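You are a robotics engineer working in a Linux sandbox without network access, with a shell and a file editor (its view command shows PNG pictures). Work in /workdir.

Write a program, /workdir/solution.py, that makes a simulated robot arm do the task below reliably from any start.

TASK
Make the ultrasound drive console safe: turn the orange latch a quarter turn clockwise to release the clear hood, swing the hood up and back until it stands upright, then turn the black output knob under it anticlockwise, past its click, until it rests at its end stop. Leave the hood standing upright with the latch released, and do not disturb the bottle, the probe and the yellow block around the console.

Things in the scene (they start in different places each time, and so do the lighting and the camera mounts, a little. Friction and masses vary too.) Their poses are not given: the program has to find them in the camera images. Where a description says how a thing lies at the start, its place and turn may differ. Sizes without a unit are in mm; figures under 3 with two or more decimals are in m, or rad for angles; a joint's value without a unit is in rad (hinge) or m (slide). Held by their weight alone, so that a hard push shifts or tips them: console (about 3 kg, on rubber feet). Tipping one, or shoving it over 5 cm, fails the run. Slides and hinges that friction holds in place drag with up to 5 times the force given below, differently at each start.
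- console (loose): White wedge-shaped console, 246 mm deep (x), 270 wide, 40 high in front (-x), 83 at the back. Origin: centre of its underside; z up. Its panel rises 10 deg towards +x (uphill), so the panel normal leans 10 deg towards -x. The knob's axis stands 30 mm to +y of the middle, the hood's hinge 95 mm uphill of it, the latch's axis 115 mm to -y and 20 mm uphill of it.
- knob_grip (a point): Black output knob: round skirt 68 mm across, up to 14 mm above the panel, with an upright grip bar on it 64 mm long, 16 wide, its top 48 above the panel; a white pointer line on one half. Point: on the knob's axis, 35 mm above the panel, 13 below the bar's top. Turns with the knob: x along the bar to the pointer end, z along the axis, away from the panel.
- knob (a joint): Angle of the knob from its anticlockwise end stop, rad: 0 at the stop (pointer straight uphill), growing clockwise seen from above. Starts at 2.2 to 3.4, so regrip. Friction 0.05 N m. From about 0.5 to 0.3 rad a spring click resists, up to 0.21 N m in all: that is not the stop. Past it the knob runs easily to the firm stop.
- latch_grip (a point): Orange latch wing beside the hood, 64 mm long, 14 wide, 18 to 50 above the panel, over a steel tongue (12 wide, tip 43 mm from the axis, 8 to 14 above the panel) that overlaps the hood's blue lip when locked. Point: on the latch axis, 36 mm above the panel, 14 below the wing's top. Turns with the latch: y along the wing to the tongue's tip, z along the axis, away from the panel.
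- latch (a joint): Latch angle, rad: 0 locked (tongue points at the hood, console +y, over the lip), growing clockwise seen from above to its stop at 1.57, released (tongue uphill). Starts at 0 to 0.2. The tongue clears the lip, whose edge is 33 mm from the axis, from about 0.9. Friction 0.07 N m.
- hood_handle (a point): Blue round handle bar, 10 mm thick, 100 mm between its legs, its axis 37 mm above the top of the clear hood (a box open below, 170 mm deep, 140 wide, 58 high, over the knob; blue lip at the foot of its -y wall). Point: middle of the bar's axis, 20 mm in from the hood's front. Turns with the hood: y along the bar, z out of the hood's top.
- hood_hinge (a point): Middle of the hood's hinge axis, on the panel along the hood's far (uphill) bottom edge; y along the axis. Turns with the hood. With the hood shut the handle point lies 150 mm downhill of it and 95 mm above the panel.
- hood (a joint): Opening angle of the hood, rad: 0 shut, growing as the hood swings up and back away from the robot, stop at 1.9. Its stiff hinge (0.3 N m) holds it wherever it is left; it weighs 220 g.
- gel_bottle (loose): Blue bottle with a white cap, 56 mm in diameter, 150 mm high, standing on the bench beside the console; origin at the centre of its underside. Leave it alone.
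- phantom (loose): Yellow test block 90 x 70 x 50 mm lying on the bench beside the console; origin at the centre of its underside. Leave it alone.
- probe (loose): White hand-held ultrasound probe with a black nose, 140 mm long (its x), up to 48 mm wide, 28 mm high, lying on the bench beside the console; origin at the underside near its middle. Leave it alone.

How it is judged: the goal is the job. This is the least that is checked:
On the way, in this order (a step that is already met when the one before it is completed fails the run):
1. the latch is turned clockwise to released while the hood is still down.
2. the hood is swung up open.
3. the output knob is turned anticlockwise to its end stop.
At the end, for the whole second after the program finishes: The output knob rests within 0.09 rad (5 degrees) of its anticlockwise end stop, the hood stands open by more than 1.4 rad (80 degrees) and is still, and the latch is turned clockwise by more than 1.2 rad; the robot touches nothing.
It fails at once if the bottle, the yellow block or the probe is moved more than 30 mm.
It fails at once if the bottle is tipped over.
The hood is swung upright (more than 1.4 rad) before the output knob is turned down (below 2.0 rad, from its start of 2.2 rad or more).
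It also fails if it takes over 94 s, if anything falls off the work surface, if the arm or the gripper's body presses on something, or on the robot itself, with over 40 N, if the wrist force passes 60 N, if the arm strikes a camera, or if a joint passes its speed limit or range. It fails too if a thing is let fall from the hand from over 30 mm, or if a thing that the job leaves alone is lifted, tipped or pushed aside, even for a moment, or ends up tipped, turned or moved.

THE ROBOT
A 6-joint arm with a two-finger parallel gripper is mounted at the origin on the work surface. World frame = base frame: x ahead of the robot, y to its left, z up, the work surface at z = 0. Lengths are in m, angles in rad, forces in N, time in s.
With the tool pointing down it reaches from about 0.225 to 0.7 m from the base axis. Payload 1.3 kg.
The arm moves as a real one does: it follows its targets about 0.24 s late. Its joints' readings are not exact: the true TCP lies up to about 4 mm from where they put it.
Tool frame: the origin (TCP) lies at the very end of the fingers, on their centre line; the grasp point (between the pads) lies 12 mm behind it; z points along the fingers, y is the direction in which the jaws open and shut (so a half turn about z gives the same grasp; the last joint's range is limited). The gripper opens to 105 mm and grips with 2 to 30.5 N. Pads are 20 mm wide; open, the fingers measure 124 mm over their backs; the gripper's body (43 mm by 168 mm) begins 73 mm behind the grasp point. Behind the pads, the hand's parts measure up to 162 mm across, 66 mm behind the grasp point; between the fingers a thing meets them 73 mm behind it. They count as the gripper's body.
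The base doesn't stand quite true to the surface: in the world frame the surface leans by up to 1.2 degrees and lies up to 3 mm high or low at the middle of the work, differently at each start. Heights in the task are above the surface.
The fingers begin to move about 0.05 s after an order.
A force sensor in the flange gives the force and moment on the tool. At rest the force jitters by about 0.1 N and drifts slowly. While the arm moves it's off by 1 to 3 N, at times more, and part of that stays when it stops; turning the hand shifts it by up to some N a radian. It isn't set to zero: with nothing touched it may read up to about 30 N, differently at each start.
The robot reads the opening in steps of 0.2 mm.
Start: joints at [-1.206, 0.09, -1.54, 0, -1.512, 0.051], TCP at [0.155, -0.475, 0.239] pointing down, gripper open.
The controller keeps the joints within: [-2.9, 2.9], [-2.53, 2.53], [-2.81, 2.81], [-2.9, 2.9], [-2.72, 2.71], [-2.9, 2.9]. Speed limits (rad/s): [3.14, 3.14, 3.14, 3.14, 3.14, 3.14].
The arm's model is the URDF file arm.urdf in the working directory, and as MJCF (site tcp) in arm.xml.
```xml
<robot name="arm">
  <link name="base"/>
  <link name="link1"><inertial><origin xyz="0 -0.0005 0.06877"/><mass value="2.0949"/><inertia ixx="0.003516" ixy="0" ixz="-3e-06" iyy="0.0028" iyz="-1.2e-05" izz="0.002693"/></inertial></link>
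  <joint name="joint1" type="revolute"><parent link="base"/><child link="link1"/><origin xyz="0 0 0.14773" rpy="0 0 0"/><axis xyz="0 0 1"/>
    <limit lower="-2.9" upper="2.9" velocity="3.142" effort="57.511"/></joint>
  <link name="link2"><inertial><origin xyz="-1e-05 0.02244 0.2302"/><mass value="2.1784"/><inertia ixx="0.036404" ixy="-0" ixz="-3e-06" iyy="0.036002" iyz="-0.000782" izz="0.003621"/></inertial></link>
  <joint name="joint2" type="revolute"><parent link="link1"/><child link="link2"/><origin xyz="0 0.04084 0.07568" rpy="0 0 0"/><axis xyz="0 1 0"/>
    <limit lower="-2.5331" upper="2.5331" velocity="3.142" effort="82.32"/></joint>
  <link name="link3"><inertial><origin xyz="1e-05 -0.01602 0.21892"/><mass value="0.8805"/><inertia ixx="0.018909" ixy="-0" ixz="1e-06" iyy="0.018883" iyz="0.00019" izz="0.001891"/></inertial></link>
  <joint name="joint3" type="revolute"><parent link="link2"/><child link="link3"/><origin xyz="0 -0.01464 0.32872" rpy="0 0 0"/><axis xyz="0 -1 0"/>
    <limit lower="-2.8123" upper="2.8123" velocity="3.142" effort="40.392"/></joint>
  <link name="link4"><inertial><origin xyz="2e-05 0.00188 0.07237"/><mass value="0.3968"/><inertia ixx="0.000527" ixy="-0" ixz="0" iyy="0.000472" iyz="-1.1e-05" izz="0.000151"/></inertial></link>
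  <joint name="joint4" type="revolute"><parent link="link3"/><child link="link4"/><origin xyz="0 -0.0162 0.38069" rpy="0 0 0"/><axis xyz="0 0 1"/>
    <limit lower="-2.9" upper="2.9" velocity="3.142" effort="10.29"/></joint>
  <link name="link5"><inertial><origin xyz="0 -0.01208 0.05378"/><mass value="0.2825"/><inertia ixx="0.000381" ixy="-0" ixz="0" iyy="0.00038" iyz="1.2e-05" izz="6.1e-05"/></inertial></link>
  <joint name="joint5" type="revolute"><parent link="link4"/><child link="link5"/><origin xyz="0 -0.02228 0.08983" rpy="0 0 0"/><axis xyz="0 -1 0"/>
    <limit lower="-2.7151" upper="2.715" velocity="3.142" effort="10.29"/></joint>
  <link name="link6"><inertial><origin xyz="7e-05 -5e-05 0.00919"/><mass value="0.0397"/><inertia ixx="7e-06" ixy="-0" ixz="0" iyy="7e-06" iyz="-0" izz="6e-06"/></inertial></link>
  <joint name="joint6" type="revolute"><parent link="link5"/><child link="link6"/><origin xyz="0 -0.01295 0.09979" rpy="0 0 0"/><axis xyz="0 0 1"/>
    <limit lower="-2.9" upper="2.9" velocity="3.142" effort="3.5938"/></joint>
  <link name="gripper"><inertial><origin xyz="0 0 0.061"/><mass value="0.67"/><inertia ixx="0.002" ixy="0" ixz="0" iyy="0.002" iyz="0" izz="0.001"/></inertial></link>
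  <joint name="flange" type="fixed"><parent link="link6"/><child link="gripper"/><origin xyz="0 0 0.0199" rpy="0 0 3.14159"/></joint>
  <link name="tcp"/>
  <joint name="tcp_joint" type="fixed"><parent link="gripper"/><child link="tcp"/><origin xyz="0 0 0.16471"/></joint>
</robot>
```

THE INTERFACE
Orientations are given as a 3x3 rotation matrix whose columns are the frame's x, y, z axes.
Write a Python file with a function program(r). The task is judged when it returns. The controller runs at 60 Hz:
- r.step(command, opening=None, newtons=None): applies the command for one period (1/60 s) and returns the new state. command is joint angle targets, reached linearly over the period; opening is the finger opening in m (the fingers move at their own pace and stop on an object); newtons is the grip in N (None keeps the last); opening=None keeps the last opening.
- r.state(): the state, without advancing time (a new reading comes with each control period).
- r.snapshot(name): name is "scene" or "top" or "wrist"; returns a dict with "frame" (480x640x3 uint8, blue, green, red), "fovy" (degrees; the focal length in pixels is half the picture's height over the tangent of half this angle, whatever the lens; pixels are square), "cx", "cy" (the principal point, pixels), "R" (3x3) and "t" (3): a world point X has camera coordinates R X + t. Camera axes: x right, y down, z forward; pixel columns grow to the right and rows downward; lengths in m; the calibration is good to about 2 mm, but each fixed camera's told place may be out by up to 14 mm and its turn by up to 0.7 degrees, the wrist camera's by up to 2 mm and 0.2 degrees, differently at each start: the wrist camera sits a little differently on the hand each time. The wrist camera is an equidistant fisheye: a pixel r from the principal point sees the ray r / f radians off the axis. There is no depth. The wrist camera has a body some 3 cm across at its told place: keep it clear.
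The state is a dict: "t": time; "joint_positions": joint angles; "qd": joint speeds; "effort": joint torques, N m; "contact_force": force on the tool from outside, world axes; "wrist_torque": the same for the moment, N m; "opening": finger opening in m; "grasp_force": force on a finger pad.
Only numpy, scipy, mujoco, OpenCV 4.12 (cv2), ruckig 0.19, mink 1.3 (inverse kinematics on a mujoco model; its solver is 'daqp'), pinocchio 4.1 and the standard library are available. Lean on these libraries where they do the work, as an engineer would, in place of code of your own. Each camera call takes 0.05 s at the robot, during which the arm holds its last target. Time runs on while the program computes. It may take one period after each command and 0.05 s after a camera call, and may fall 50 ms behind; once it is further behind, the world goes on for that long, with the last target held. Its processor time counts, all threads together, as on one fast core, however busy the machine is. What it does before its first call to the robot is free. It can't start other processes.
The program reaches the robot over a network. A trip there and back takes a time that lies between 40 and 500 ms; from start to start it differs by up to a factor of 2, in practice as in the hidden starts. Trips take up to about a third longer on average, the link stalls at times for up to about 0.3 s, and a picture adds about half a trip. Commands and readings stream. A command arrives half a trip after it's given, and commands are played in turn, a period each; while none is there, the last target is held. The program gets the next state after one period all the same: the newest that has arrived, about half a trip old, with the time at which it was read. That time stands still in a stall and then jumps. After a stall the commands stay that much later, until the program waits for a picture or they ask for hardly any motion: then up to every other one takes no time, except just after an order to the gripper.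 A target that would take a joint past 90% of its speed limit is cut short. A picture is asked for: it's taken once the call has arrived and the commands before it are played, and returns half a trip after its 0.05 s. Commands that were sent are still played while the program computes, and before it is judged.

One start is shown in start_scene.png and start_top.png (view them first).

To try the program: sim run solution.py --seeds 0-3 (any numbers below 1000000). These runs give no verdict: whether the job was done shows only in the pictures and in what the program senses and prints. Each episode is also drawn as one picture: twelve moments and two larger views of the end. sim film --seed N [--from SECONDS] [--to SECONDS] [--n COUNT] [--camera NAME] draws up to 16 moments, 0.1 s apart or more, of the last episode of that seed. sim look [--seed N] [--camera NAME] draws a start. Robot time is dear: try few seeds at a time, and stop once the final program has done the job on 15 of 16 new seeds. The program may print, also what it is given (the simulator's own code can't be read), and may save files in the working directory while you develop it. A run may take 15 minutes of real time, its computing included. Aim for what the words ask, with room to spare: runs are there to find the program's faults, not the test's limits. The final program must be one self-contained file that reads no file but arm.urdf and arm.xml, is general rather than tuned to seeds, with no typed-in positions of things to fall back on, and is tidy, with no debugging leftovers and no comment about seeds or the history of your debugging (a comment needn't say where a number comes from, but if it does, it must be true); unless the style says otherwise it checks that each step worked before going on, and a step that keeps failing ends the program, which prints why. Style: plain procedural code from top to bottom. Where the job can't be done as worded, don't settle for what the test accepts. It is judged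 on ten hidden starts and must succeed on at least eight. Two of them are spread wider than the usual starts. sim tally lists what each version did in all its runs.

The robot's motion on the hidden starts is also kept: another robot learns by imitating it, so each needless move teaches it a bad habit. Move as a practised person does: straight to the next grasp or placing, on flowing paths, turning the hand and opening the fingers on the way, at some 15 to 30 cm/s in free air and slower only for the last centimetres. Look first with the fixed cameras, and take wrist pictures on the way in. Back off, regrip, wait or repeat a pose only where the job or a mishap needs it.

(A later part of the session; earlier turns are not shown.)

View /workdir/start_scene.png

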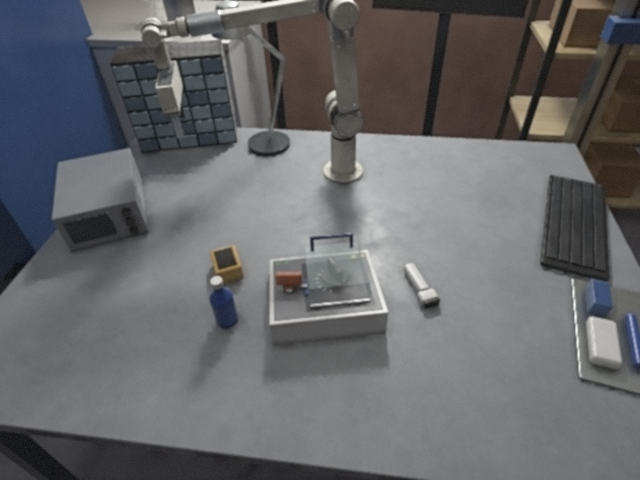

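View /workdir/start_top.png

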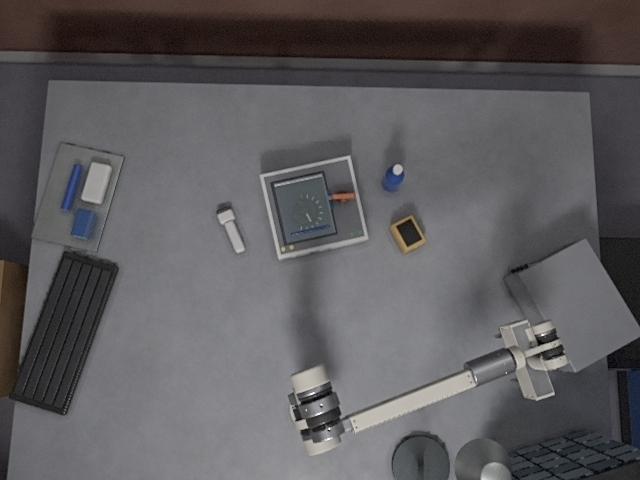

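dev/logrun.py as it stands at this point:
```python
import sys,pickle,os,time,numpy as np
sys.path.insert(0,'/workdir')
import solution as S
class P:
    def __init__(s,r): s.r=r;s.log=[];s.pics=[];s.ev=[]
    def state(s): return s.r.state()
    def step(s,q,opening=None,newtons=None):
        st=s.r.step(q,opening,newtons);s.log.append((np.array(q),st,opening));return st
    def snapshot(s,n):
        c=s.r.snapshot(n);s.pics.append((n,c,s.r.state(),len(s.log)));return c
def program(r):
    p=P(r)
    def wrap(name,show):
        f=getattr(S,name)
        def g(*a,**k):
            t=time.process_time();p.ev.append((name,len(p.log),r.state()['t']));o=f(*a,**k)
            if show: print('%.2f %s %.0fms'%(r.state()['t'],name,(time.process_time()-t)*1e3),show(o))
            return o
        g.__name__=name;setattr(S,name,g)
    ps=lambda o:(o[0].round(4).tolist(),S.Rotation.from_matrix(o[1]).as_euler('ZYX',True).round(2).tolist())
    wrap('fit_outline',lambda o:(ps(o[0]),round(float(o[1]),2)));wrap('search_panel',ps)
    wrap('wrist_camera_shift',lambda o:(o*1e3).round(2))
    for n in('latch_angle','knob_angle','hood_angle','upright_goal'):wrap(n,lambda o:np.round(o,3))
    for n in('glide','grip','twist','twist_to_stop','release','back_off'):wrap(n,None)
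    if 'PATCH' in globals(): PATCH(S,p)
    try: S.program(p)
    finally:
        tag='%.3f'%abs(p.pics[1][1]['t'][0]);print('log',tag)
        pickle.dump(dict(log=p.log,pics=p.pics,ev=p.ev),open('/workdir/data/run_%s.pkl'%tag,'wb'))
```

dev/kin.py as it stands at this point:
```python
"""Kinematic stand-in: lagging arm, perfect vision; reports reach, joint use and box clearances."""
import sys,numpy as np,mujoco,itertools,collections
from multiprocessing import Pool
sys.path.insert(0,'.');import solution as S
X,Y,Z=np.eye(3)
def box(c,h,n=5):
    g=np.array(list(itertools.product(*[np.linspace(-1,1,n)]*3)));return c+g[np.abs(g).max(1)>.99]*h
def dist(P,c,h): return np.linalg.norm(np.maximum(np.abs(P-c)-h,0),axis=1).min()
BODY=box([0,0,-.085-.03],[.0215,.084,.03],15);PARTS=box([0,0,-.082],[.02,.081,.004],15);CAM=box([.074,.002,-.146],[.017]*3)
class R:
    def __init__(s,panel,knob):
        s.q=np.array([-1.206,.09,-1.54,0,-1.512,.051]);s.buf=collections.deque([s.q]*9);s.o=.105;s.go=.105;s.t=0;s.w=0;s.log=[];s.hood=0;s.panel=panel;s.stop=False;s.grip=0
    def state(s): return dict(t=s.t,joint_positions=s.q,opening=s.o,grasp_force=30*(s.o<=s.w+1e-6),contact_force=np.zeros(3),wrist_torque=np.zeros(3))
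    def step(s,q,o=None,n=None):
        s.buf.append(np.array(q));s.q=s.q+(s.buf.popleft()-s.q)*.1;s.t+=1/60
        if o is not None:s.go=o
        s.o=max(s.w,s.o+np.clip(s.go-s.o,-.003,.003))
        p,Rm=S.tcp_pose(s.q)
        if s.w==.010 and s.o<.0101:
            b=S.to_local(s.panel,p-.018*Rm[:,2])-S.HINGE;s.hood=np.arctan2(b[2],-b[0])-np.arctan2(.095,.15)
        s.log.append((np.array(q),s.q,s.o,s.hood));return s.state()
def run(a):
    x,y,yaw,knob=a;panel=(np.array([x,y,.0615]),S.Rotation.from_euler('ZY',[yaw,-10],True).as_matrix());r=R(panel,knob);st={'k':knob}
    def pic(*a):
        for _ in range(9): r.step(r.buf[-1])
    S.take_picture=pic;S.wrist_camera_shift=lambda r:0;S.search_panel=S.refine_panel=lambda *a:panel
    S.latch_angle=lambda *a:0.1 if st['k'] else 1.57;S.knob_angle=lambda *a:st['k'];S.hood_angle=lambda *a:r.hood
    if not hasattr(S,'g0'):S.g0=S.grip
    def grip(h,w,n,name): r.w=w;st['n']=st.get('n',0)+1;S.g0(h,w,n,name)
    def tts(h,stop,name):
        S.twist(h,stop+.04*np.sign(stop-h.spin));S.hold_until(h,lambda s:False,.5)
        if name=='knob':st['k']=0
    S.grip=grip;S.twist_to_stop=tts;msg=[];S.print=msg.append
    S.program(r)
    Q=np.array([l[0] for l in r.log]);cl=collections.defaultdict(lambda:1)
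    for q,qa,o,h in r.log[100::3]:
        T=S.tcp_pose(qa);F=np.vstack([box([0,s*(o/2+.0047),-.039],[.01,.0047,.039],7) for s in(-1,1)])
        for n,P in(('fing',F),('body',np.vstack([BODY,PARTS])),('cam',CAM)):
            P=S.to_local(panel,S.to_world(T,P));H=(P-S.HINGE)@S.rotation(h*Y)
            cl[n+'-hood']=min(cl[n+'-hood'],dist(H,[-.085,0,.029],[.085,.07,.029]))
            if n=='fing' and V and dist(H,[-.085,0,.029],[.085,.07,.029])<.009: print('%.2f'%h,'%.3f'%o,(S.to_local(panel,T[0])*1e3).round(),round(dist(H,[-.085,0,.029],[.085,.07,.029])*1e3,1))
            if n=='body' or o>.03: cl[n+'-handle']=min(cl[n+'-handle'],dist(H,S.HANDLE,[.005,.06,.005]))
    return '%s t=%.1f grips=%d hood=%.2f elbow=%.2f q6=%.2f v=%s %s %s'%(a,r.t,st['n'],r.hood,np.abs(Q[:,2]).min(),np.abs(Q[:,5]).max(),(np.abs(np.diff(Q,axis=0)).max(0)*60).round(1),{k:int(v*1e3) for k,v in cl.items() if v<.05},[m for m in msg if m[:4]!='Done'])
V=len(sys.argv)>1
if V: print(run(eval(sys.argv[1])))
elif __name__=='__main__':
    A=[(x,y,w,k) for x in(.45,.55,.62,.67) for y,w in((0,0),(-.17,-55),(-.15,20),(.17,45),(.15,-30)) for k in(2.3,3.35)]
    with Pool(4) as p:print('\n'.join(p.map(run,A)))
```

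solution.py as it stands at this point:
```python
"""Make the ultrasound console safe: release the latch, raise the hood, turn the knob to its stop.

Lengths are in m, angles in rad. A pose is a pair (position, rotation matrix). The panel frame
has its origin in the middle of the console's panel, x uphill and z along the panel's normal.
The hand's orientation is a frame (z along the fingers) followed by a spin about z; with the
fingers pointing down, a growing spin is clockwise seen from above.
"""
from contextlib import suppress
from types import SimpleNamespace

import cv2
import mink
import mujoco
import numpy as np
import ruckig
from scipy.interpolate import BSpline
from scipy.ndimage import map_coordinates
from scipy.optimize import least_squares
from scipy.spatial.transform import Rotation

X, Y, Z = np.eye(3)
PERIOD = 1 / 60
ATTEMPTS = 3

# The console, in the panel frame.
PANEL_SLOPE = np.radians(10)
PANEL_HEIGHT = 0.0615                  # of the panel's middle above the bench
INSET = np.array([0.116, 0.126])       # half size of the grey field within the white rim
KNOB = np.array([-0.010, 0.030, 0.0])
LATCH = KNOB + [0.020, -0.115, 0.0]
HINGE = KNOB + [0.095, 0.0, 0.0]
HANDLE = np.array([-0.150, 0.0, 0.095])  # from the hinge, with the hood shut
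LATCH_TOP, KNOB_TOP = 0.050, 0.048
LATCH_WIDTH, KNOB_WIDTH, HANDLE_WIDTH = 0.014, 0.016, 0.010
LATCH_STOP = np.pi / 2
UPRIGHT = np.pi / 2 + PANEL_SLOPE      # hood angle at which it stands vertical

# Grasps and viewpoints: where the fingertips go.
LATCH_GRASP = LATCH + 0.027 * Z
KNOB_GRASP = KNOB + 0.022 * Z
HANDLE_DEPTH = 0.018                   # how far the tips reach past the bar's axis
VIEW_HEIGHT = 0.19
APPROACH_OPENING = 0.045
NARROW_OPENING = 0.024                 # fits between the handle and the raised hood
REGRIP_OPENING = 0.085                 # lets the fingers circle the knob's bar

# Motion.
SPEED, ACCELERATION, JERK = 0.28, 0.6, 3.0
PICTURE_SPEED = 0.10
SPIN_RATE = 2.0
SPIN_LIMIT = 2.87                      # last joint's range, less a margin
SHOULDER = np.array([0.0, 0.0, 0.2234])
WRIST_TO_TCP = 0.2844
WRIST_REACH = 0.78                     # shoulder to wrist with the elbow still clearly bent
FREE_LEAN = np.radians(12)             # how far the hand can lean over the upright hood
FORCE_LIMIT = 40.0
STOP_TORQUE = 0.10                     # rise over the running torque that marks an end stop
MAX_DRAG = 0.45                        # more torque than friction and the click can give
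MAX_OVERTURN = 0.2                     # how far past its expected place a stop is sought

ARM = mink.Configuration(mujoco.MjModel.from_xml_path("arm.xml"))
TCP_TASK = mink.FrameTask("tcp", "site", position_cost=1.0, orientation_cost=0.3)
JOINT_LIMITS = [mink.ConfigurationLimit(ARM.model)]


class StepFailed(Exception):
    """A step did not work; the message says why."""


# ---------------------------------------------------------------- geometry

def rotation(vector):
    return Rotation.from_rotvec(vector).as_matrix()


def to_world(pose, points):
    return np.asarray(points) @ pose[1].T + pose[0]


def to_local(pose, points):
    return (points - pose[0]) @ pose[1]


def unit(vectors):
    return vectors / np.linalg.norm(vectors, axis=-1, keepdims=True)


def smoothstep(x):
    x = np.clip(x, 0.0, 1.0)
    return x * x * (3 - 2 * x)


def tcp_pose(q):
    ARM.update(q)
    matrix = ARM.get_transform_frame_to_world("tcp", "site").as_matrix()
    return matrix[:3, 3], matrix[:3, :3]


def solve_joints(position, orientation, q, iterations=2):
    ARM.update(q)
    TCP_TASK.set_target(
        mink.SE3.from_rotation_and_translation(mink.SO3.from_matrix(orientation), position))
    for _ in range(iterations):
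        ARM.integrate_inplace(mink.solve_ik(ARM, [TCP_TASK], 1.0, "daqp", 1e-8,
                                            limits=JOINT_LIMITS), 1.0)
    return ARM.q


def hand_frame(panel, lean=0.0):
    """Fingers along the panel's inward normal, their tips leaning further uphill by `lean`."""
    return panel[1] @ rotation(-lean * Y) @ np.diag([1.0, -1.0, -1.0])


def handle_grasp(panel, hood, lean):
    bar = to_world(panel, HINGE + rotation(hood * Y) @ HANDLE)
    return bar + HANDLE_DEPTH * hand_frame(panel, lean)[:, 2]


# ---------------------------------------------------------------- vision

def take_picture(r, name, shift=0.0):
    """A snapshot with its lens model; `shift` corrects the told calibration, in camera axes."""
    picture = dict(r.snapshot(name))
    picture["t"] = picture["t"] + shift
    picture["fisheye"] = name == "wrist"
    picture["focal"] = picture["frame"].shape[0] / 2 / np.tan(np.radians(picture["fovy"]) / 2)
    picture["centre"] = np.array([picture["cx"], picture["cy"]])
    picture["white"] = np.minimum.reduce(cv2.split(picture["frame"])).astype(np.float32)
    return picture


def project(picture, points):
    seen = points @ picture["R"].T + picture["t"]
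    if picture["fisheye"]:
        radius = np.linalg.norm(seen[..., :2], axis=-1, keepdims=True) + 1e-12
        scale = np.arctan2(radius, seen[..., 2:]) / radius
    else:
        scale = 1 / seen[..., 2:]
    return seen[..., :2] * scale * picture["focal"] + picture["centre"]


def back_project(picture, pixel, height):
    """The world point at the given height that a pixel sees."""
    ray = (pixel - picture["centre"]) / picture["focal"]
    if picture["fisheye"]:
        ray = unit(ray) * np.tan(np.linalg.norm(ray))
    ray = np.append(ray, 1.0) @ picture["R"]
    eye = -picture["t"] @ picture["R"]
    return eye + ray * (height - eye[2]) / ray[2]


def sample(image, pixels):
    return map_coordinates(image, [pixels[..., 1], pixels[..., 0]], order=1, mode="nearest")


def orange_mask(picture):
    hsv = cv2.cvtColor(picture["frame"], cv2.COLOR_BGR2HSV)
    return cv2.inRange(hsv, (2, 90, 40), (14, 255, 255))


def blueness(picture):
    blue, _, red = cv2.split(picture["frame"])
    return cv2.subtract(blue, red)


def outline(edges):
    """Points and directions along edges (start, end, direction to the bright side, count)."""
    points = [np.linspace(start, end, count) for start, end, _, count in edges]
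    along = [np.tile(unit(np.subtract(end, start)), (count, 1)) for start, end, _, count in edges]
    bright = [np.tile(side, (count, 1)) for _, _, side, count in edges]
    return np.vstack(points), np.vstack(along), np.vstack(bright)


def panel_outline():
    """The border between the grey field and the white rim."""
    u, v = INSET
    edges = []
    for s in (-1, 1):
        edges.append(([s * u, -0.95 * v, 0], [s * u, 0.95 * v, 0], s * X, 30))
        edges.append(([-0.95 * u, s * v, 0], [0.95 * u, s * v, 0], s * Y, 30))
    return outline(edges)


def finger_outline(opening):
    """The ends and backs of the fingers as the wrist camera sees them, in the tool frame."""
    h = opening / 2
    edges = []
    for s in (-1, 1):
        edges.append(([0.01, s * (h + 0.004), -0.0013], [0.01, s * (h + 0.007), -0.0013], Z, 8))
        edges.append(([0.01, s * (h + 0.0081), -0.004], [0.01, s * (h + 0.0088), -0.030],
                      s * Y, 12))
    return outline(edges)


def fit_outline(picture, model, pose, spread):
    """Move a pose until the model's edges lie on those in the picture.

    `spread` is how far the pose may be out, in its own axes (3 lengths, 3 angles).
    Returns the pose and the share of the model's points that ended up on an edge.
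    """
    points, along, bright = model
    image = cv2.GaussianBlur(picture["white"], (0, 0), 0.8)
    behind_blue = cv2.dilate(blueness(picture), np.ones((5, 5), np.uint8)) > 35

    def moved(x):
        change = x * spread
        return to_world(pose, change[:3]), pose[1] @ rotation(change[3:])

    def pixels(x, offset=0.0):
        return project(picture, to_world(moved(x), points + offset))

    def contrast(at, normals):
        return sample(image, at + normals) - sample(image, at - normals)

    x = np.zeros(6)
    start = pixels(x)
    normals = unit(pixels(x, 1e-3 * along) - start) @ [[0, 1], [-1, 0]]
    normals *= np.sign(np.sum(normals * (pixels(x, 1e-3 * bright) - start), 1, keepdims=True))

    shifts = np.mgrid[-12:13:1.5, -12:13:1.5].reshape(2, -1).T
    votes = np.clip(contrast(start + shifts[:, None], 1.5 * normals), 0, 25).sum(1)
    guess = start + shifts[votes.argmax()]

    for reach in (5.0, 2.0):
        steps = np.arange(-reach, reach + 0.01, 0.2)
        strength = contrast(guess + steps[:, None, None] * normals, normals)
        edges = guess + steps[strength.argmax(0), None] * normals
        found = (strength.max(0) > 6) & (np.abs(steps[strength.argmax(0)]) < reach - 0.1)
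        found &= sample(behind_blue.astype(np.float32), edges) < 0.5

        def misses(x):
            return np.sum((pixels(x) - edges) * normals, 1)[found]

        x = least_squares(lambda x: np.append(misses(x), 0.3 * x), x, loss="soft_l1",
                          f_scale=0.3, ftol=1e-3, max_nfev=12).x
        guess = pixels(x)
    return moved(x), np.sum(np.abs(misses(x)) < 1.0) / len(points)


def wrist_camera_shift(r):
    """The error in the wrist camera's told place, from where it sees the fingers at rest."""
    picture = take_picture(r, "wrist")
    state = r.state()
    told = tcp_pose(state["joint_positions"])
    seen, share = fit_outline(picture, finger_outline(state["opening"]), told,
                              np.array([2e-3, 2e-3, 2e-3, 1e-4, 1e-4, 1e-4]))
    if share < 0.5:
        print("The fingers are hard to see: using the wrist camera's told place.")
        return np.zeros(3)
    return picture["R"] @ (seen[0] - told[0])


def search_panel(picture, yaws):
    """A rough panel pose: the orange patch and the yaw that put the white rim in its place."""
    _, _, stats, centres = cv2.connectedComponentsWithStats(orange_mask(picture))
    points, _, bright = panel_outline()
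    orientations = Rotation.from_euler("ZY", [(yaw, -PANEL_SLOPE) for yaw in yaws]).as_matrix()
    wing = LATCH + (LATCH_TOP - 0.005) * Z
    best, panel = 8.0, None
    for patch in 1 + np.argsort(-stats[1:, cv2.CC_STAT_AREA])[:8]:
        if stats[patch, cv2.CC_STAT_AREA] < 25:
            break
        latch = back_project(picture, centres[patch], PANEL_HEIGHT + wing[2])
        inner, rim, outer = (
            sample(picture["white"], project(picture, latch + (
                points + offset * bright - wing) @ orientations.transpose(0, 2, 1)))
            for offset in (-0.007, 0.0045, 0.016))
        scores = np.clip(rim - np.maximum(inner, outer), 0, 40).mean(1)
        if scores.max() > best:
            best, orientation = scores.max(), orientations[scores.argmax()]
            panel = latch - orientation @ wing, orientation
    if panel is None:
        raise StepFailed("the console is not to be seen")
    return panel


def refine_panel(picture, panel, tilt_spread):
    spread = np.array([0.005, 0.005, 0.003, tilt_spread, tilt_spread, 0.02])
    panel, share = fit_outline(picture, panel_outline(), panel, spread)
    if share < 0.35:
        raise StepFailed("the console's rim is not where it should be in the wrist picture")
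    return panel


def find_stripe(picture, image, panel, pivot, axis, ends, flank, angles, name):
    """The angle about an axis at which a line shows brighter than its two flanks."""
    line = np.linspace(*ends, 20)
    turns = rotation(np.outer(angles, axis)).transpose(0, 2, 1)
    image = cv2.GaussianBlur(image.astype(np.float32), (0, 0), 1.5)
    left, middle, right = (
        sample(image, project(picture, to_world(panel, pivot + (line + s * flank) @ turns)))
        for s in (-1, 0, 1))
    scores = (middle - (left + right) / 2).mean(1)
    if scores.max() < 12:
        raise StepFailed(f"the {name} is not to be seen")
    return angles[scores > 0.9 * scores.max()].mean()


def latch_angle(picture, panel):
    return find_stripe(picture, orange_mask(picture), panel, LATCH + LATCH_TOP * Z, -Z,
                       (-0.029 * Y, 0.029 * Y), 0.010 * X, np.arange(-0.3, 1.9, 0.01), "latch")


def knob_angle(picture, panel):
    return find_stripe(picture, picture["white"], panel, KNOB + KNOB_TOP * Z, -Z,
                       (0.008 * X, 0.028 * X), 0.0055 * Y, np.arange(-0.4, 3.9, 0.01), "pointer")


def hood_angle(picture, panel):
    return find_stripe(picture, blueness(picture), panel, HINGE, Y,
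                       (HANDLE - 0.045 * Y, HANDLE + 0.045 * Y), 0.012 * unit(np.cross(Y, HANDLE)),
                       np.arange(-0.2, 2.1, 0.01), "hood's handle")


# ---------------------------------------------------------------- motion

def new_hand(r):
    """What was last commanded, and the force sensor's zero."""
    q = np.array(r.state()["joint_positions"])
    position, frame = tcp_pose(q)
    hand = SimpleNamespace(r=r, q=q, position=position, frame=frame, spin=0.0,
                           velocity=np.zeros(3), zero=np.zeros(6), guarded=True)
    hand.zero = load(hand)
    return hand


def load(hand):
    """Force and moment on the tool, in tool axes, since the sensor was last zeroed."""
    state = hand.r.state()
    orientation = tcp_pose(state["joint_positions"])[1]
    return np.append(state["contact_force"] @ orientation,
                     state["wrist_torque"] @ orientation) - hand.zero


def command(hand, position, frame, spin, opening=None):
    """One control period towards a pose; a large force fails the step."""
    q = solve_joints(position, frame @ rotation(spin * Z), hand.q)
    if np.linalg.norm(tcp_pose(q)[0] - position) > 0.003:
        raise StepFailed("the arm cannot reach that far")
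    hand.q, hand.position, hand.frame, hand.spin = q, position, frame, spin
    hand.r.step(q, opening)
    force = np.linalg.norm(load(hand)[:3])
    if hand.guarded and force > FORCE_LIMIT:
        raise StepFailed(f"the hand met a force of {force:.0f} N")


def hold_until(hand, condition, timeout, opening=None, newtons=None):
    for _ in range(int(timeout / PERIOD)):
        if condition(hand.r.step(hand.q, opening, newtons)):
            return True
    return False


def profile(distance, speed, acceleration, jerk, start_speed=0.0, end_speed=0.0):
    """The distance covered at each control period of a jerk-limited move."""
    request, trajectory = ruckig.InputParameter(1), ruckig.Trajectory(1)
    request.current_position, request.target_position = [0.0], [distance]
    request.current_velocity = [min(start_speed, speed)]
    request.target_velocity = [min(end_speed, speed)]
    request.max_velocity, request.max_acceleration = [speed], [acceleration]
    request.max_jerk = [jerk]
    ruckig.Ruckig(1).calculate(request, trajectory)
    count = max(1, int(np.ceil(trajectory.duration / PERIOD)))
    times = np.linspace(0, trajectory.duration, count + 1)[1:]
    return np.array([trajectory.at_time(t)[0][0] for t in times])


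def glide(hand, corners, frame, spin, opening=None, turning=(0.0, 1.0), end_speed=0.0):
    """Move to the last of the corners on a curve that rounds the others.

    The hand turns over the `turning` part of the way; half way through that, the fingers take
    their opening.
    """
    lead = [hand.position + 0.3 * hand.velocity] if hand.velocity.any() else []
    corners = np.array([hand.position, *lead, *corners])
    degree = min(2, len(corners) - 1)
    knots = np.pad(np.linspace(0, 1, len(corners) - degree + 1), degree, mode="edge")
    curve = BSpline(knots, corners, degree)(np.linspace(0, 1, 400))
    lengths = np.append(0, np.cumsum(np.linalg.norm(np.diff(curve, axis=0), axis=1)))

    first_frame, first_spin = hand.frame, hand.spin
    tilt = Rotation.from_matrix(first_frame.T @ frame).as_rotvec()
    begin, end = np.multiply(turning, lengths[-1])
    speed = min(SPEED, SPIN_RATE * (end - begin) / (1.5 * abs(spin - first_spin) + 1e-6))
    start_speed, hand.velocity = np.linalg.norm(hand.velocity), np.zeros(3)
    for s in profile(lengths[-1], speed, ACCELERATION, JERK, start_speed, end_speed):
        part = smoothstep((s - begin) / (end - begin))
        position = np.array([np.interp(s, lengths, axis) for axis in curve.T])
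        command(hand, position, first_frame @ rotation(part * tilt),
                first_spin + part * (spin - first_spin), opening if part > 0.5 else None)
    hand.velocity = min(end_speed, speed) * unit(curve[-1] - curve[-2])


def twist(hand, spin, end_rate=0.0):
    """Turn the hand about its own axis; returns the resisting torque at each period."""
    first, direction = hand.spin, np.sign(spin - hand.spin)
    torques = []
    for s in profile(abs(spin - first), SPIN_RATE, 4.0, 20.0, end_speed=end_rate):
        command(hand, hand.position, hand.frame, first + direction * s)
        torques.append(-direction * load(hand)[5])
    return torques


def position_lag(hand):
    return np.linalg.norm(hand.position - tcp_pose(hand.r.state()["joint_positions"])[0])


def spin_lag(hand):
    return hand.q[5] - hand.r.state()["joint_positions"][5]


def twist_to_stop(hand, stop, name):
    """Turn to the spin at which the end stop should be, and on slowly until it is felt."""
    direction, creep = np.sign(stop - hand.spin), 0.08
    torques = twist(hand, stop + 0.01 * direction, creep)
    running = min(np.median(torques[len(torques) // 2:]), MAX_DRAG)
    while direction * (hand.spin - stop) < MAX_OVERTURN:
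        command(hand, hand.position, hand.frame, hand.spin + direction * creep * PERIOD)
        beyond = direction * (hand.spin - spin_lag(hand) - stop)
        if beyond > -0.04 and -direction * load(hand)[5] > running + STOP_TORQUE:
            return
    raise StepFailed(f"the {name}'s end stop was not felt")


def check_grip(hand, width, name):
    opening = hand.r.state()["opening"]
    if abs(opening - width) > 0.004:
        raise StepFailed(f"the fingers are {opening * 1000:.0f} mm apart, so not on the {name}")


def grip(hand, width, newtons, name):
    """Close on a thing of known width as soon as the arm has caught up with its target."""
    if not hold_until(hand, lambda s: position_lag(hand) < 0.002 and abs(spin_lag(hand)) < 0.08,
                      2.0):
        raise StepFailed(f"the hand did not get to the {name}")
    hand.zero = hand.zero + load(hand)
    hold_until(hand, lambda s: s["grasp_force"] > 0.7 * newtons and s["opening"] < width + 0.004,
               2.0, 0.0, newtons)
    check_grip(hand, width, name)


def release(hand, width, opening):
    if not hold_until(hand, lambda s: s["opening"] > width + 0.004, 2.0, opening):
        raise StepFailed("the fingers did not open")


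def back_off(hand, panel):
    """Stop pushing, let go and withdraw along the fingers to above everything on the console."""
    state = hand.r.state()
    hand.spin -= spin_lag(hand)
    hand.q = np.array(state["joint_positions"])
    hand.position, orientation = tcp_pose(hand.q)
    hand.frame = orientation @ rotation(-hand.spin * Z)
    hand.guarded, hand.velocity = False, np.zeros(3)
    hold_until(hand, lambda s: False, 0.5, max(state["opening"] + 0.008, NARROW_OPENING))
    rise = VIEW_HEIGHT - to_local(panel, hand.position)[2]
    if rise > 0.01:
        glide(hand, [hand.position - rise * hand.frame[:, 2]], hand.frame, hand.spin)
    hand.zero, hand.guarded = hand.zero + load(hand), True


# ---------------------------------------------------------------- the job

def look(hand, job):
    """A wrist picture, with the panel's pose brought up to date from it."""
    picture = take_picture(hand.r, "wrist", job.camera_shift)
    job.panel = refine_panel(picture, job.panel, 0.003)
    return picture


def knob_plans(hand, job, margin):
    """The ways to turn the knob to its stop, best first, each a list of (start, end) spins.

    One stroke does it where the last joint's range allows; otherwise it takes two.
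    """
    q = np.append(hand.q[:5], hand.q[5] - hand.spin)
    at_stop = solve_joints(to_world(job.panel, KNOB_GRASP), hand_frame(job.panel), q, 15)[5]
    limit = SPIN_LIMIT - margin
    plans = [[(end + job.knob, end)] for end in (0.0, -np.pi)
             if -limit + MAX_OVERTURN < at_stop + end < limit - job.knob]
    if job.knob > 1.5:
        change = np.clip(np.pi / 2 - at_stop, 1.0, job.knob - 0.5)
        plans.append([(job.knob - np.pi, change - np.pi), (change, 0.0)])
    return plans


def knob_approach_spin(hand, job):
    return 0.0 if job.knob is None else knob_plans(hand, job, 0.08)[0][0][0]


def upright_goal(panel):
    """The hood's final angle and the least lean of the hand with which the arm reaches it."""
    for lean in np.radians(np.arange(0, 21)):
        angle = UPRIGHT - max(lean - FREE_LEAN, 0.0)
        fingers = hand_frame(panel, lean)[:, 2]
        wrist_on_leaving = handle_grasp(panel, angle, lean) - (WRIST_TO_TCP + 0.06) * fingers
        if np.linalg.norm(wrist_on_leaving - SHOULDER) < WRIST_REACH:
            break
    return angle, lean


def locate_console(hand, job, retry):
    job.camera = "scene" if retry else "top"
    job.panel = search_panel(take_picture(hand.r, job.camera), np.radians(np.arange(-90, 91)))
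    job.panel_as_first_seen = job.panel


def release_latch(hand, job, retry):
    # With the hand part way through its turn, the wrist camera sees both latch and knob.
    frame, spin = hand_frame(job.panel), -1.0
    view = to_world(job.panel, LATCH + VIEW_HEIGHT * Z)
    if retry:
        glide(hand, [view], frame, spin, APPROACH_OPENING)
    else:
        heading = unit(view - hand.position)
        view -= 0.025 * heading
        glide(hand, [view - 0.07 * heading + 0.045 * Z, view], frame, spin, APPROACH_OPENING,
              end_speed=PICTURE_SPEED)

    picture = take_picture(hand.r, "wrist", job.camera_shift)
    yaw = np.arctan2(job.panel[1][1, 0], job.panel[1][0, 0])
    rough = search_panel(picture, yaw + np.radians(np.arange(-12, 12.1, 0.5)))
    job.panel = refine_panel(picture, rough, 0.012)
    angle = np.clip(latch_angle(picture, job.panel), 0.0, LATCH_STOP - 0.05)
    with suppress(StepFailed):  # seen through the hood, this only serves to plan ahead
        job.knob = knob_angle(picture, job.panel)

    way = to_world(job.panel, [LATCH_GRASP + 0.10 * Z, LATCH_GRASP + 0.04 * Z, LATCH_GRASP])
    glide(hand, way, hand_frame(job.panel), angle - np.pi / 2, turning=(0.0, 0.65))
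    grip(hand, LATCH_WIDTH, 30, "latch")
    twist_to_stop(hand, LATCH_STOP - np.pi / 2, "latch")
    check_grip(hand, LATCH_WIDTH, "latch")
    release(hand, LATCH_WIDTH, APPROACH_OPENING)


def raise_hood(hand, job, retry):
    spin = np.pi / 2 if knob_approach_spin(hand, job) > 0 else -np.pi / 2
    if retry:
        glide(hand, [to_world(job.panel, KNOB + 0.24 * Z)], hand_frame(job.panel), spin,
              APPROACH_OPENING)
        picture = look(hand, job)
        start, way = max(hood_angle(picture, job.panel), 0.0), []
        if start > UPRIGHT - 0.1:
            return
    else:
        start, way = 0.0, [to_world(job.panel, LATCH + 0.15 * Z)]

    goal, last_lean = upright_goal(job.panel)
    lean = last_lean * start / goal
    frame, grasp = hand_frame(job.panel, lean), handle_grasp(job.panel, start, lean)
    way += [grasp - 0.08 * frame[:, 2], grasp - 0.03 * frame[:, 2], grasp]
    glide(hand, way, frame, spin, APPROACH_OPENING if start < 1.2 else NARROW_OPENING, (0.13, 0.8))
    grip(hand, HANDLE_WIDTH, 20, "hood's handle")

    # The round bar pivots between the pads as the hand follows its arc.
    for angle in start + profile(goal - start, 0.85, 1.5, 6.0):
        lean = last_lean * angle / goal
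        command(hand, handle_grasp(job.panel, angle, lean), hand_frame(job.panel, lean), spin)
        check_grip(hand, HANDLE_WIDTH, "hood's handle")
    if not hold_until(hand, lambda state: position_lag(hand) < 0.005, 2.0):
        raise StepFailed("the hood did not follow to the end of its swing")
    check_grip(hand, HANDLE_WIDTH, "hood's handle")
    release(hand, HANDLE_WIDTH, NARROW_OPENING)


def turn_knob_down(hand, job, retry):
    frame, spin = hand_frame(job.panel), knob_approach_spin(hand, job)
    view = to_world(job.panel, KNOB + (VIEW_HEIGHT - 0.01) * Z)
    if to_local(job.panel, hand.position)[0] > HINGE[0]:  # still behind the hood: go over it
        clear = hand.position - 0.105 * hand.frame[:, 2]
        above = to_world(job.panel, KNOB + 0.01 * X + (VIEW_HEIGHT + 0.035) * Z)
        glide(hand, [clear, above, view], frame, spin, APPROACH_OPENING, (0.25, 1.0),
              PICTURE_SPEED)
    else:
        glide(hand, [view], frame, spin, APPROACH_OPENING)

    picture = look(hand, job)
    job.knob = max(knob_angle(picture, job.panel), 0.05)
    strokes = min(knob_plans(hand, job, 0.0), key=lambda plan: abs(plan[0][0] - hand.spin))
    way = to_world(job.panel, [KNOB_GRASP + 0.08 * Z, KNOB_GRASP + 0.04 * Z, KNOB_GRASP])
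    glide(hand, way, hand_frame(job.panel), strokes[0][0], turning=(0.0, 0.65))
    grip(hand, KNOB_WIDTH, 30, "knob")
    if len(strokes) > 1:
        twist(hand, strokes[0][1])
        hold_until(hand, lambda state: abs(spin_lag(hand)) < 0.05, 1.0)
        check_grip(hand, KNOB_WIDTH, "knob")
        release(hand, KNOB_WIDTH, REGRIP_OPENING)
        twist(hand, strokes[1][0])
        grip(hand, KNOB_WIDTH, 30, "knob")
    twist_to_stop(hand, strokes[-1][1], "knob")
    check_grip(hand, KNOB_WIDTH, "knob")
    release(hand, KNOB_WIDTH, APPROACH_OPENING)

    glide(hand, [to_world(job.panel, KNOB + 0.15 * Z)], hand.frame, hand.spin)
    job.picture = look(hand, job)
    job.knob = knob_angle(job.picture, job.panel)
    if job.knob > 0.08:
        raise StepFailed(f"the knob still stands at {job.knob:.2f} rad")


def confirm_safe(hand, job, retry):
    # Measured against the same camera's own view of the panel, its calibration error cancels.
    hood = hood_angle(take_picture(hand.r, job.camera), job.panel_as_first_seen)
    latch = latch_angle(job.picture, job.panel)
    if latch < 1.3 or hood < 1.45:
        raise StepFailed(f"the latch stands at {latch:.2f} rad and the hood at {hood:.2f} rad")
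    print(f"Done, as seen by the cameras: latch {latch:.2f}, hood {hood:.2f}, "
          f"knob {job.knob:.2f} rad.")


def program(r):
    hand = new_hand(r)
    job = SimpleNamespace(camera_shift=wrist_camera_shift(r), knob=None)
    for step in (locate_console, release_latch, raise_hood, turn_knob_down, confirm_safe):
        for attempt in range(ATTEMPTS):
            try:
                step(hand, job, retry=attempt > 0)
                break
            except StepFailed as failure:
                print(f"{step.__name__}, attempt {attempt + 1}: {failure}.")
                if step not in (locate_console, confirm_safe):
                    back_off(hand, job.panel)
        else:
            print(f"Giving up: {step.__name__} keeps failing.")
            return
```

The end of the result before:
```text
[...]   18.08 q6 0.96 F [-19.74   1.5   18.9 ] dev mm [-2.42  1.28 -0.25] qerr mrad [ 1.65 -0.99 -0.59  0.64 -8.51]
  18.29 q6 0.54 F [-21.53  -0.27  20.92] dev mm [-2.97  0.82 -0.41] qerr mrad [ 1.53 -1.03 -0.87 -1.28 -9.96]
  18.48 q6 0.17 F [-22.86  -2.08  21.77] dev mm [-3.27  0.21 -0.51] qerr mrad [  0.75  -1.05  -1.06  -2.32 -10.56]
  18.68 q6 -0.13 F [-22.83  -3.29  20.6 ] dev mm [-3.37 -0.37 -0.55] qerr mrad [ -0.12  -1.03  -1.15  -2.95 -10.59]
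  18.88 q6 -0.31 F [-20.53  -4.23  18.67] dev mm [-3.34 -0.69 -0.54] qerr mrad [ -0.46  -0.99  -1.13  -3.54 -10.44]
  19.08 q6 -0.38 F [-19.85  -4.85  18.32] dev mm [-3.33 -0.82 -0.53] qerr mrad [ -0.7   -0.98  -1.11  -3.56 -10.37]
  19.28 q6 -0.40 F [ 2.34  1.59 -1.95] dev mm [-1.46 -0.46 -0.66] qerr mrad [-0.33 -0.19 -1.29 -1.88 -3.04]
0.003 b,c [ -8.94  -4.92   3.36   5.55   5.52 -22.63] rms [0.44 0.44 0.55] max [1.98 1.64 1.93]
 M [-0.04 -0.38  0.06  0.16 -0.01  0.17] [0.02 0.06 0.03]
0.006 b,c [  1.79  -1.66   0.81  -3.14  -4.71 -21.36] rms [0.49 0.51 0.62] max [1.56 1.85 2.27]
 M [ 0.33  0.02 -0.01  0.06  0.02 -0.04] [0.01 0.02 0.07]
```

```bash
cd /workdir; python - <<'E'
s=open('solution.py').read()
def rep(a,b):
    global s
    assert s.count(a)==1,(s.count(a),a);s=s.replace(a,b)
def between(a,b,new):
    global s
    i=s.index(a);j=s.index(b,i) if b else len(s);s=s[:i]+new+s[j:]
between("    h = opening / 2\n","    return outline(edges)\n\n\ndef fit",'''    x, h = 0.0107, opening / 2
    edges = []
    for s in (-1, 1):
        edges.append(([x, s * (h + 0.004), -0.0013], [x, s * (h + 0.007), -0.0013], Z, 8))
        edges.append(([x, s * (h + 0.0081), -0.004], [x, s * (h + 0.0088), -0.030], s * Y, 12))
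''')
rep("0.012 * unit(np.cross(Y, HANDLE))","0.025 * unit(np.cross(Y, HANDLE))")
rep("NARROW_OPENING = 0.024 ","NARROW_OPENING = 0.022 ")
rep("FORCE_LIMIT = 40.0\n","FORCE_LIMIT = 35.0                     # along the fingers\nGIVE_RATE = 5.0                        # 1/s, at which a twisting hand yields sideways\n")
rep("MAX_DRAG = 0.45                        # more torque than friction and the click can give\n","")
rep("zero=np.zeros(6), guarded","zero=np.zeros(2), guarded")
between("def load(hand)","def command",'''def load(hand):
    """Force along and moment about the fingers, since the sensor was last zeroed.

    The sideways readings are left out: their zero wanders as the hand turns.
    """
    state = hand.r.state()
    fingers = tcp_pose(state["joint_positions"])[1][:, 2]
    return np.array([state["contact_force"], state["wrist_torque"]]) @ fingers - hand.zero


def position_lag(hand):
    return hand.position - tcp_pose(hand.r.state()["joint_positions"])[0]


def spin_lag(hand):
    return hand.q[5] - hand.r.state()["joint_positions"][5]


''')
rep("force = np.linalg.norm(load(hand)[:3])","force = abs(load(hand)[0])")
between("def twist(hand","def check_grip",'''def spin_step(hand, spin, holding):
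    """One period of a twist. A holding hand goes where the held thing's axis pushes it."""
    position = hand.position
    if holding:
        sideways = hand.frame[:, :2]
        position = position - GIVE_RATE * PERIOD * sideways @ (position_lag(hand) @ sideways)
    command(hand, position, hand.frame, spin)


def twist(hand, spin, holding, end_rate=0.0):
    """Turn the hand about its own axis."""
    first, direction = hand.spin, np.sign(spin - hand.spin)
    for s in profile(abs(spin - first), SPIN_RATE, 4.0, 20.0, end_speed=end_rate):
        spin_step(hand, first + direction * s, holding)


def twist_to_stop(hand, stop, name):
    """Turn to the spin at which the end stop should be, and on slowly until it is felt."""
    direction, creep = np.sign(stop - hand.spin), 0.08
    twist(hand, stop + 0.01 * direction, True, creep)
    running = -direction * load(hand)[1]
    while direction * (hand.spin - stop) < MAX_OVERTURN:
        spin_step(hand, hand.spin + direction * creep * PERIOD, True)
        torque = -direction * load(hand)[1]
        if direction * (stop - hand.spin + spin_lag(hand)) > 0.05:
            running = torque
        elif torque > running + STOP_TORQUE:
            return
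    raise StepFailed(f"the {name}'s end stop was not felt")


def catch_up(hand, distance, angle, name):
    """Wait until the lagging arm is this close to its target."""
    def close(_):
        return np.linalg.norm(position_lag(hand)) < distance and abs(spin_lag(hand)) < angle

    if not hold_until(hand, close, 2.0):
        raise StepFailed(f"the hand was held back at the {name}")


''')
between("    if not hold_until(hand, lambda s: position_lag(hand) < 0.002","    hand.zero = hand.zero + load(hand)\n    hold",'''    catch_up(hand, 0.002, 0.08, name)
''')
between("    if not hold_until(hand, lambda state: position_lag(hand) < 0.005","    check_grip(hand, HANDLE_WIDTH, \"hood's handle\")\n    release",'''    catch_up(hand, 0.005, 0.08, "hood's handle")
''')
between("def turn_knob_down","def confirm_safe",'''def turn_knob_down(hand, job, retry):
    frame = hand_frame(job.panel)
    spin = hand.spin if retry else knob_approach_spin(hand, job)
    way = [to_world(job.panel, KNOB + CLOSE_VIEW_HEIGHT * Z)]
    if to_local(job.panel, hand.position)[0] > HINGE[0]:  # behind the hood: go over it
        fingers = hand.frame[:, 2]
        way = [hand.position - 0.035 * fingers, hand.position - 0.10 * fingers,
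               to_world(job.panel, KNOB + (VIEW_HEIGHT + 0.03) * Z), *way]
    glide(hand, way, frame, spin, APPROACH_OPENING, (0.2, 0.9), 0.0 if retry else PICTURE_SPEED)

    job.picture = look(hand, job)
    job.knob = knob_angle(job.picture, job.panel)
    if job.knob < 0.04:
        return
    strokes = min(knob_plans(hand, job, 0.0), key=lambda plan: abs(plan[0][0] - hand.spin))
    way = to_world(job.panel, [KNOB_GRASP + 0.04 * Z, KNOB_GRASP])
    glide(hand, way, hand_frame(job.panel), strokes[0][0], turning=(0.0, 0.55))
    grip(hand, KNOB_WIDTH, 30, "knob")
    if len(strokes) > 1:
        twist(hand, strokes[0][1], holding=True)
        catch_up(hand, 0.005, 0.05, "knob")
        check_grip(hand, KNOB_WIDTH, "knob")
        release(hand, KNOB_WIDTH, REGRIP_OPENING)
        hand.position = way[-1]
        twist(hand, strokes[1][0], holding=False)
        grip(hand, KNOB_WIDTH, 30, "knob")
    twist_to_stop(hand, strokes[-1][1], "knob")
    check_grip(hand, KNOB_WIDTH, "knob")
    release(hand, KNOB_WIDTH, APPROACH_OPENING)

    glide(hand, [to_world(job.panel, KNOB + CLOSE_VIEW_HEIGHT * Z)], hand.frame, hand.spin)
    job.picture = look(hand, job)
    job.knob = knob_angle(job.picture, job.panel)
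    if job.knob > 0.07:
        raise StepFailed(f"the knob still stands at {job.knob:.2f} rad")


''')
rep("VIEW_HEIGHT = 0.19\n","VIEW_HEIGHT, CLOSE_VIEW_HEIGHT = 0.19, 0.12\n")
rep("(WRIST_TO_TCP + 0.06)","(WRIST_TO_TCP + 0.07)")
open('solution.py','w').write(s)
E
sed -i 's/S.twist(h,stop+.04\*np.sign(stop-h.spin))/S.twist(h,stop+.04*np.sign(stop-h.spin),False)/' dev/kin.py
python dev/kin.py | awk 'NR%2==0' | cut -c1-210; sim run dev/logrun.py --seeds 1,3,4
```

```text
(0.45, 0, 0, 3.35) t=23.2 grips=4 hood=1.72 elbow=1.22 q6=1.75 v=[0.7 0.8 0.8 0.1 0.6 2.4] {'fing-hood': 11, 'fing-handle': 14, 'body-hood': 24, 'body-handle': 7, 'cam-hood': 24} []
(0.45, -0.17, -55, 3.35) t=19.1 grips=3 hood=1.72 elbow=1.11 q6=2.53 v=[0.8 0.7 0.8 0.1 0.6 2.4] {'fing-hood': 11, 'fing-handle': 11, 'body-hood': 24, 'body-handle': 7, 'cam-hood': 24} []
(0.45, -0.15, 20, 3.35) t=19.6 grips=3 hood=1.72 elbow=1.26 q6=2.65 v=[0.5 0.5 0.5 0.2 0.6 2.5] {'fing-hood': 11, 'fing-handle': 11, 'body-hood': 24, 'body-handle': 7, 'cam-hood': 25} []
(0.45, 0.17, 45, 3.35) t=23.9 grips=4 hood=1.72 elbow=1.16 q6=2.09 v=[0.7 0.7 0.8 0.1 0.6 2.2] {'fing-hood': 11, 'fing-handle': 14, 'body-hood': 24, 'body-handle': 7, 'cam-hood': 24} []
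(0.45, 0.15, -30, 3.35) t=20.0 grips=3 hood=1.72 elbow=1.18 q6=2.81 v=[1.  0.6 0.6 0.1 0.6 2.4] {'fing-hood': 10, 'fing-handle': 11, 'body-hood': 24, 'body-handle': 7, 'cam-hood': 24} []
(0.55, 0, 0, 3.35) t=23.4 grips=4 hood=1.72 elbow=0.72 q6=1.71 v=[0.6 0.9 1.2 0.1 0.5 2.3] {'fing-hood': 11, 'fing-handle': 11, 'body-hood': 24, 'body-handle': 7, 'cam-hood': 24} []
(0.55, -0.17, -55, 3.35) t=19.3 grips=3 hood=1.72 elbow=0.59 q6=2.54 v=[0.7 0.9 1.2 0.1 0.6 2.3] {'fing-hood': 11, 'fing-handle': 12, 'body-hood': 24, 'body-handle': 7, 'cam-hood': 24} []
(0.55, -0.15, 20, 3.35) t=19.9 grips=3 hood=1.72 elbow=0.80 q6=2.72 v=[0.5 0.6 0.8 0.1 0.5 2.1] {'fing-hood': 11, 'fing-handle': 11, 'body-hood': 24, 'body-handle': 7, 'cam-hood': 25} []
(0.55, 0.17, 45, 3.35) t=24.1 grips=4 hood=1.72 elbow=0.70 q6=2.12 v=[0.6 0.9 1.2 0.1 0.5 2.2] {'fing-hood': 11, 'fing-handle': 11, 'body-hood': 24, 'body-handle': 7, 'cam-hood': 24} []
(0.55, 0.15, -30, 3.35) t=20.2 grips=3 hood=1.72 elbow=0.67 q6=2.68 v=[0.8 0.8 1.  0.1 0.6 2.3] {'fing-hood': 11, 'fing-handle': 12, 'body-hood': 24, 'body-handle': 7, 'cam-hood': 24} []
(0.62, 0, 0, 3.35) t=23.6 grips=4 hood=1.72 elbow=0.47 q6=1.69 v=[0.6 1.1 1.4 0.1 0.5 2.3] {'fing-hood': 11, 'fing-handle': 14, 'body-hood': 15, 'body-handle': 7, 'cam-hood': 24} []
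(0.62, -0.17, -55, 3.35) t=19.5 grips=3 hood=1.72 elbow=0.48 q6=2.54 v=[0.6 0.8 1.  0.1 0.5 2.3] {'fing-hood': 9, 'fing-handle': 12, 'body-hood': 9, 'body-handle': 7, 'cam-hood': 24} []
(0.62, -0.15, 20, 3.35) t=20.1 grips=3 hood=1.72 elbow=0.45 q6=2.76 v=[0.5 0.8 1.  0.1 0.5 2.1] {'fing-hood': 11, 'fing-handle': 12, 'body-hood': 19, 'body-handle': 7, 'cam-hood': 25} []
(0.62, 0.17, 45, 3.35) t=24.2 grips=4 hood=1.72 elbow=0.47 q6=2.13 v=[0.6 1.  1.3 0.1 0.5 2.1] {'fing-hood': 11, 'fing-handle': 11, 'body-hood': 15, 'body-handle': 7, 'cam-hood': 24} []
(0.62, 0.15, -30, 3.35) t=20.3 grips=3 hood=1.72 elbow=0.49 q6=2.61 v=[0.7 0.8 1.  0.1 0.5 2.3] {'fing-hood': 10, 'fing-handle': 11, 'body-hood': 10, 'body-handle': 7, 'cam-hood': 24} []
(0.67, 0, 0, 3.35) t=23.7 grips=4 hood=1.68 elbow=0.49 q6=1.68 v=[0.6 0.9 1.1 0.  0.5 2.2] {'fing-hood': 8, 'fing-handle': 12, 'body-hood': 5, 'body-handle': 7, 'cam-hood': 19} []
(0.67, -0.17, -55, 3.35) t=19.5 grips=3 hood=1.61 elbow=0.48 q6=2.53 v=[0.6 0.6 0.7 0.3 0.5 2.3] {'fing-hood': 8, 'fing-handle': 14, 'body-hood': 5, 'body-handle': 7, 'cam-hood': 8} []
(0.67, -0.15, 20, 3.35) t=20.2 grips=3 hood=1.70 elbow=0.48 q6=2.78 v=[0.5 0.6 0.8 0.1 0.5 2.1] {'fing-hood': 8, 'fing-handle': 14, 'body-hood': 5, 'body-handle': 7, 'cam-hood': 22} []
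(0.67, 0.17, 45, 3.35) t=24.3 grips=4 hood=1.68 elbow=0.49 q6=2.13 v=[0.6 0.8 1.  0.1 0.5 2.1] {'fing-hood': 8, 'fing-handle': 12, 'body-hood': 5, 'body-handle': 7, 'cam-hood': 19} []
(0.67, 0.15, -30, 3.35) t=20.3 grips=3 hood=1.61 elbow=0.53 q6=2.57 v=[0.7 0.5 0.6 0.3 0.5 2.3] {'fing-hood': 8, 'fing-handle': 12, 'body-hood': 5, 'body-handle': 7, 'cam-hood': 8} []
seed 1: ran (21.28 s)
  peaks (forces smoothed over 0.04 s; joint_speed as a share of its limit): {'wrist_N': 22.8, 'joint_speed': 0.7}
  printed:
    0.10 fit_outline 11ms (([0.1542, -0.472, 0.2374], [-71.97, 0.16, 180.0]), 1.0)
    0.10 wrist_camera_shift 20ms [-0.48  2.73  0.59]
    0.25 search_panel 19ms ([0.5356, 0.0749, 0.0604], [-3.0, -10.0, 0.0])
    2.96 search_panel 4ms ([0.5535, 0.054, 0.0604], [-4.0, -10.0, 0.0])
    2.96 fit_outline 11ms (([0.5522, 0.0543, 0.0617], [-3.39, -9.48, 0.13]), 0.69)
    2.96 latch_angle 3ms 0.05
    2.96 knob_angle 3ms 2.475
    6.78 upright_goal 2ms [1.745 0.   ]
    14.75 fit_outline 11ms (([0.5529, 0.0538, 0.0612], [-3.5, -9.46, 0.2]), 0.88)
    14.75 knob_angle 4ms 2.46
    19.82 fit_outline 9ms (([0.5528, 0.0538, 0.0619], [-3.52, -9.44, 0.15]), 0.93)
    19.82 knob_angle 4ms -0.02
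    19.96 hood_angle 3ms 1.765
    19.96 latch_angle 3ms 1.585
    Done, as seen by the cameras: latch 1.59, hood 1.77, knob -0.02 rad.
    log 0.036
seed 3: ran (21.93 s)
  peaks (forces smoothed over 0.04 s; joint_speed as a share of its limit): {'wrist_N': 25.31, 'joint_speed': 0.64}
  printed:
    0.12 fit_outline 11ms (([0.1531, -0.4734, 0.2379], [-71.96, 0.16, 180.0]), 1.0)
    0.12 wrist_camera_shift 20ms [ 0.97  1.91 -0.12]
    0.29 search_panel 30ms ([0.5222, -0.0801, 0.0604], [15.0, -10.0, 0.0])
    2.59 search_panel 4ms ([0.5257, -0.0688, 0.0604], [15.0, -10.0, 0.0])
    2.59 fit_outline 11ms (([0.5265, -0.0691, 0.0621], [15.31, -11.45, -0.14]), 0.67)
    2.59 latch_angle 3ms 0.135
    2.59 knob_angle 4ms 3.0
    6.42 upright_goal 1ms [1.745 0.   ]
    14.80 fit_outline 12ms (([0.5258, -0.0694, 0.0626], [15.31, -11.64, 0.06]), 0.9)
    14.80 knob_angle 4ms 3.0
    20.43 fit_outline 9ms (([0.5256, -0.0692, 0.0629], [15.35, -11.76, -0.06]), 0.89)
    20.43 knob_angle 4ms -0.01
    20.60 hood_angle 2ms 1.75
    20.60 latch_angle 3ms 1.575
    Done, as seen by the cameras: latch 1.58, hood 1.75, knob -0.01 rad.
    log 0.004
seed 4: ran (22.28 s)
  peaks (forces smoothed over 0.04 s; joint_speed as a share of its limit): {'wrist_N': 21.67, 'joint_speed': 0.69}
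  printed:
    0.12 fit_outline 11ms (([0.1531, -0.4736, 0.2352], [-71.96, 0.16, -180.0]), 1.0)
    0.12 wrist_camera_shift 18ms [1.01 0.98 2.35]
    0.28 search_panel 11ms ([0.5743, -0.0905, 0.0604], [-26.0, -10.0, 0.0])
    2.64 search_panel 4ms ([0.5926, -0.0921, 0.0604], [-25.5, -10.0, 0.0])
    2.64 fit_outline 11ms (([0.5924, -0.0918, 0.0663], [-26.0, -9.74, -0.29]), 0.65)
    2.64 latch_angle 3ms 0.035
    2.64 knob_angle 3ms 3.32
    6.79 upright_goal 2ms [1.745 0.07 ]
    15.14 fit_outline 10ms (([0.5937, -0.0928, 0.0659], [-26.13, -9.72, -0.36]), 0.84)
    15.14 knob_angle 4ms 3.3
    20.80 fit_outline 10ms (([0.593, -0.093, 0.0661], [-26.17, -9.82, -0.14]), 0.9)
    20.80 knob_angle 4ms -0.005
    20.94 hood_angle 2ms 1.77
    20.94 latch_angle 3ms 1.55
    Done, as seen by the cameras: latch 1.55, hood 1.77, knob -0.00 rad.
    log 0.016
seed 1 drawn, picture: /workdir/pics/film_11_1.png
seed 3 drawn, picture: /workdir/pics/film_11_3.png
seed 4 drawn, picture: /workdir/pics/film_11_4.png
3 run
```

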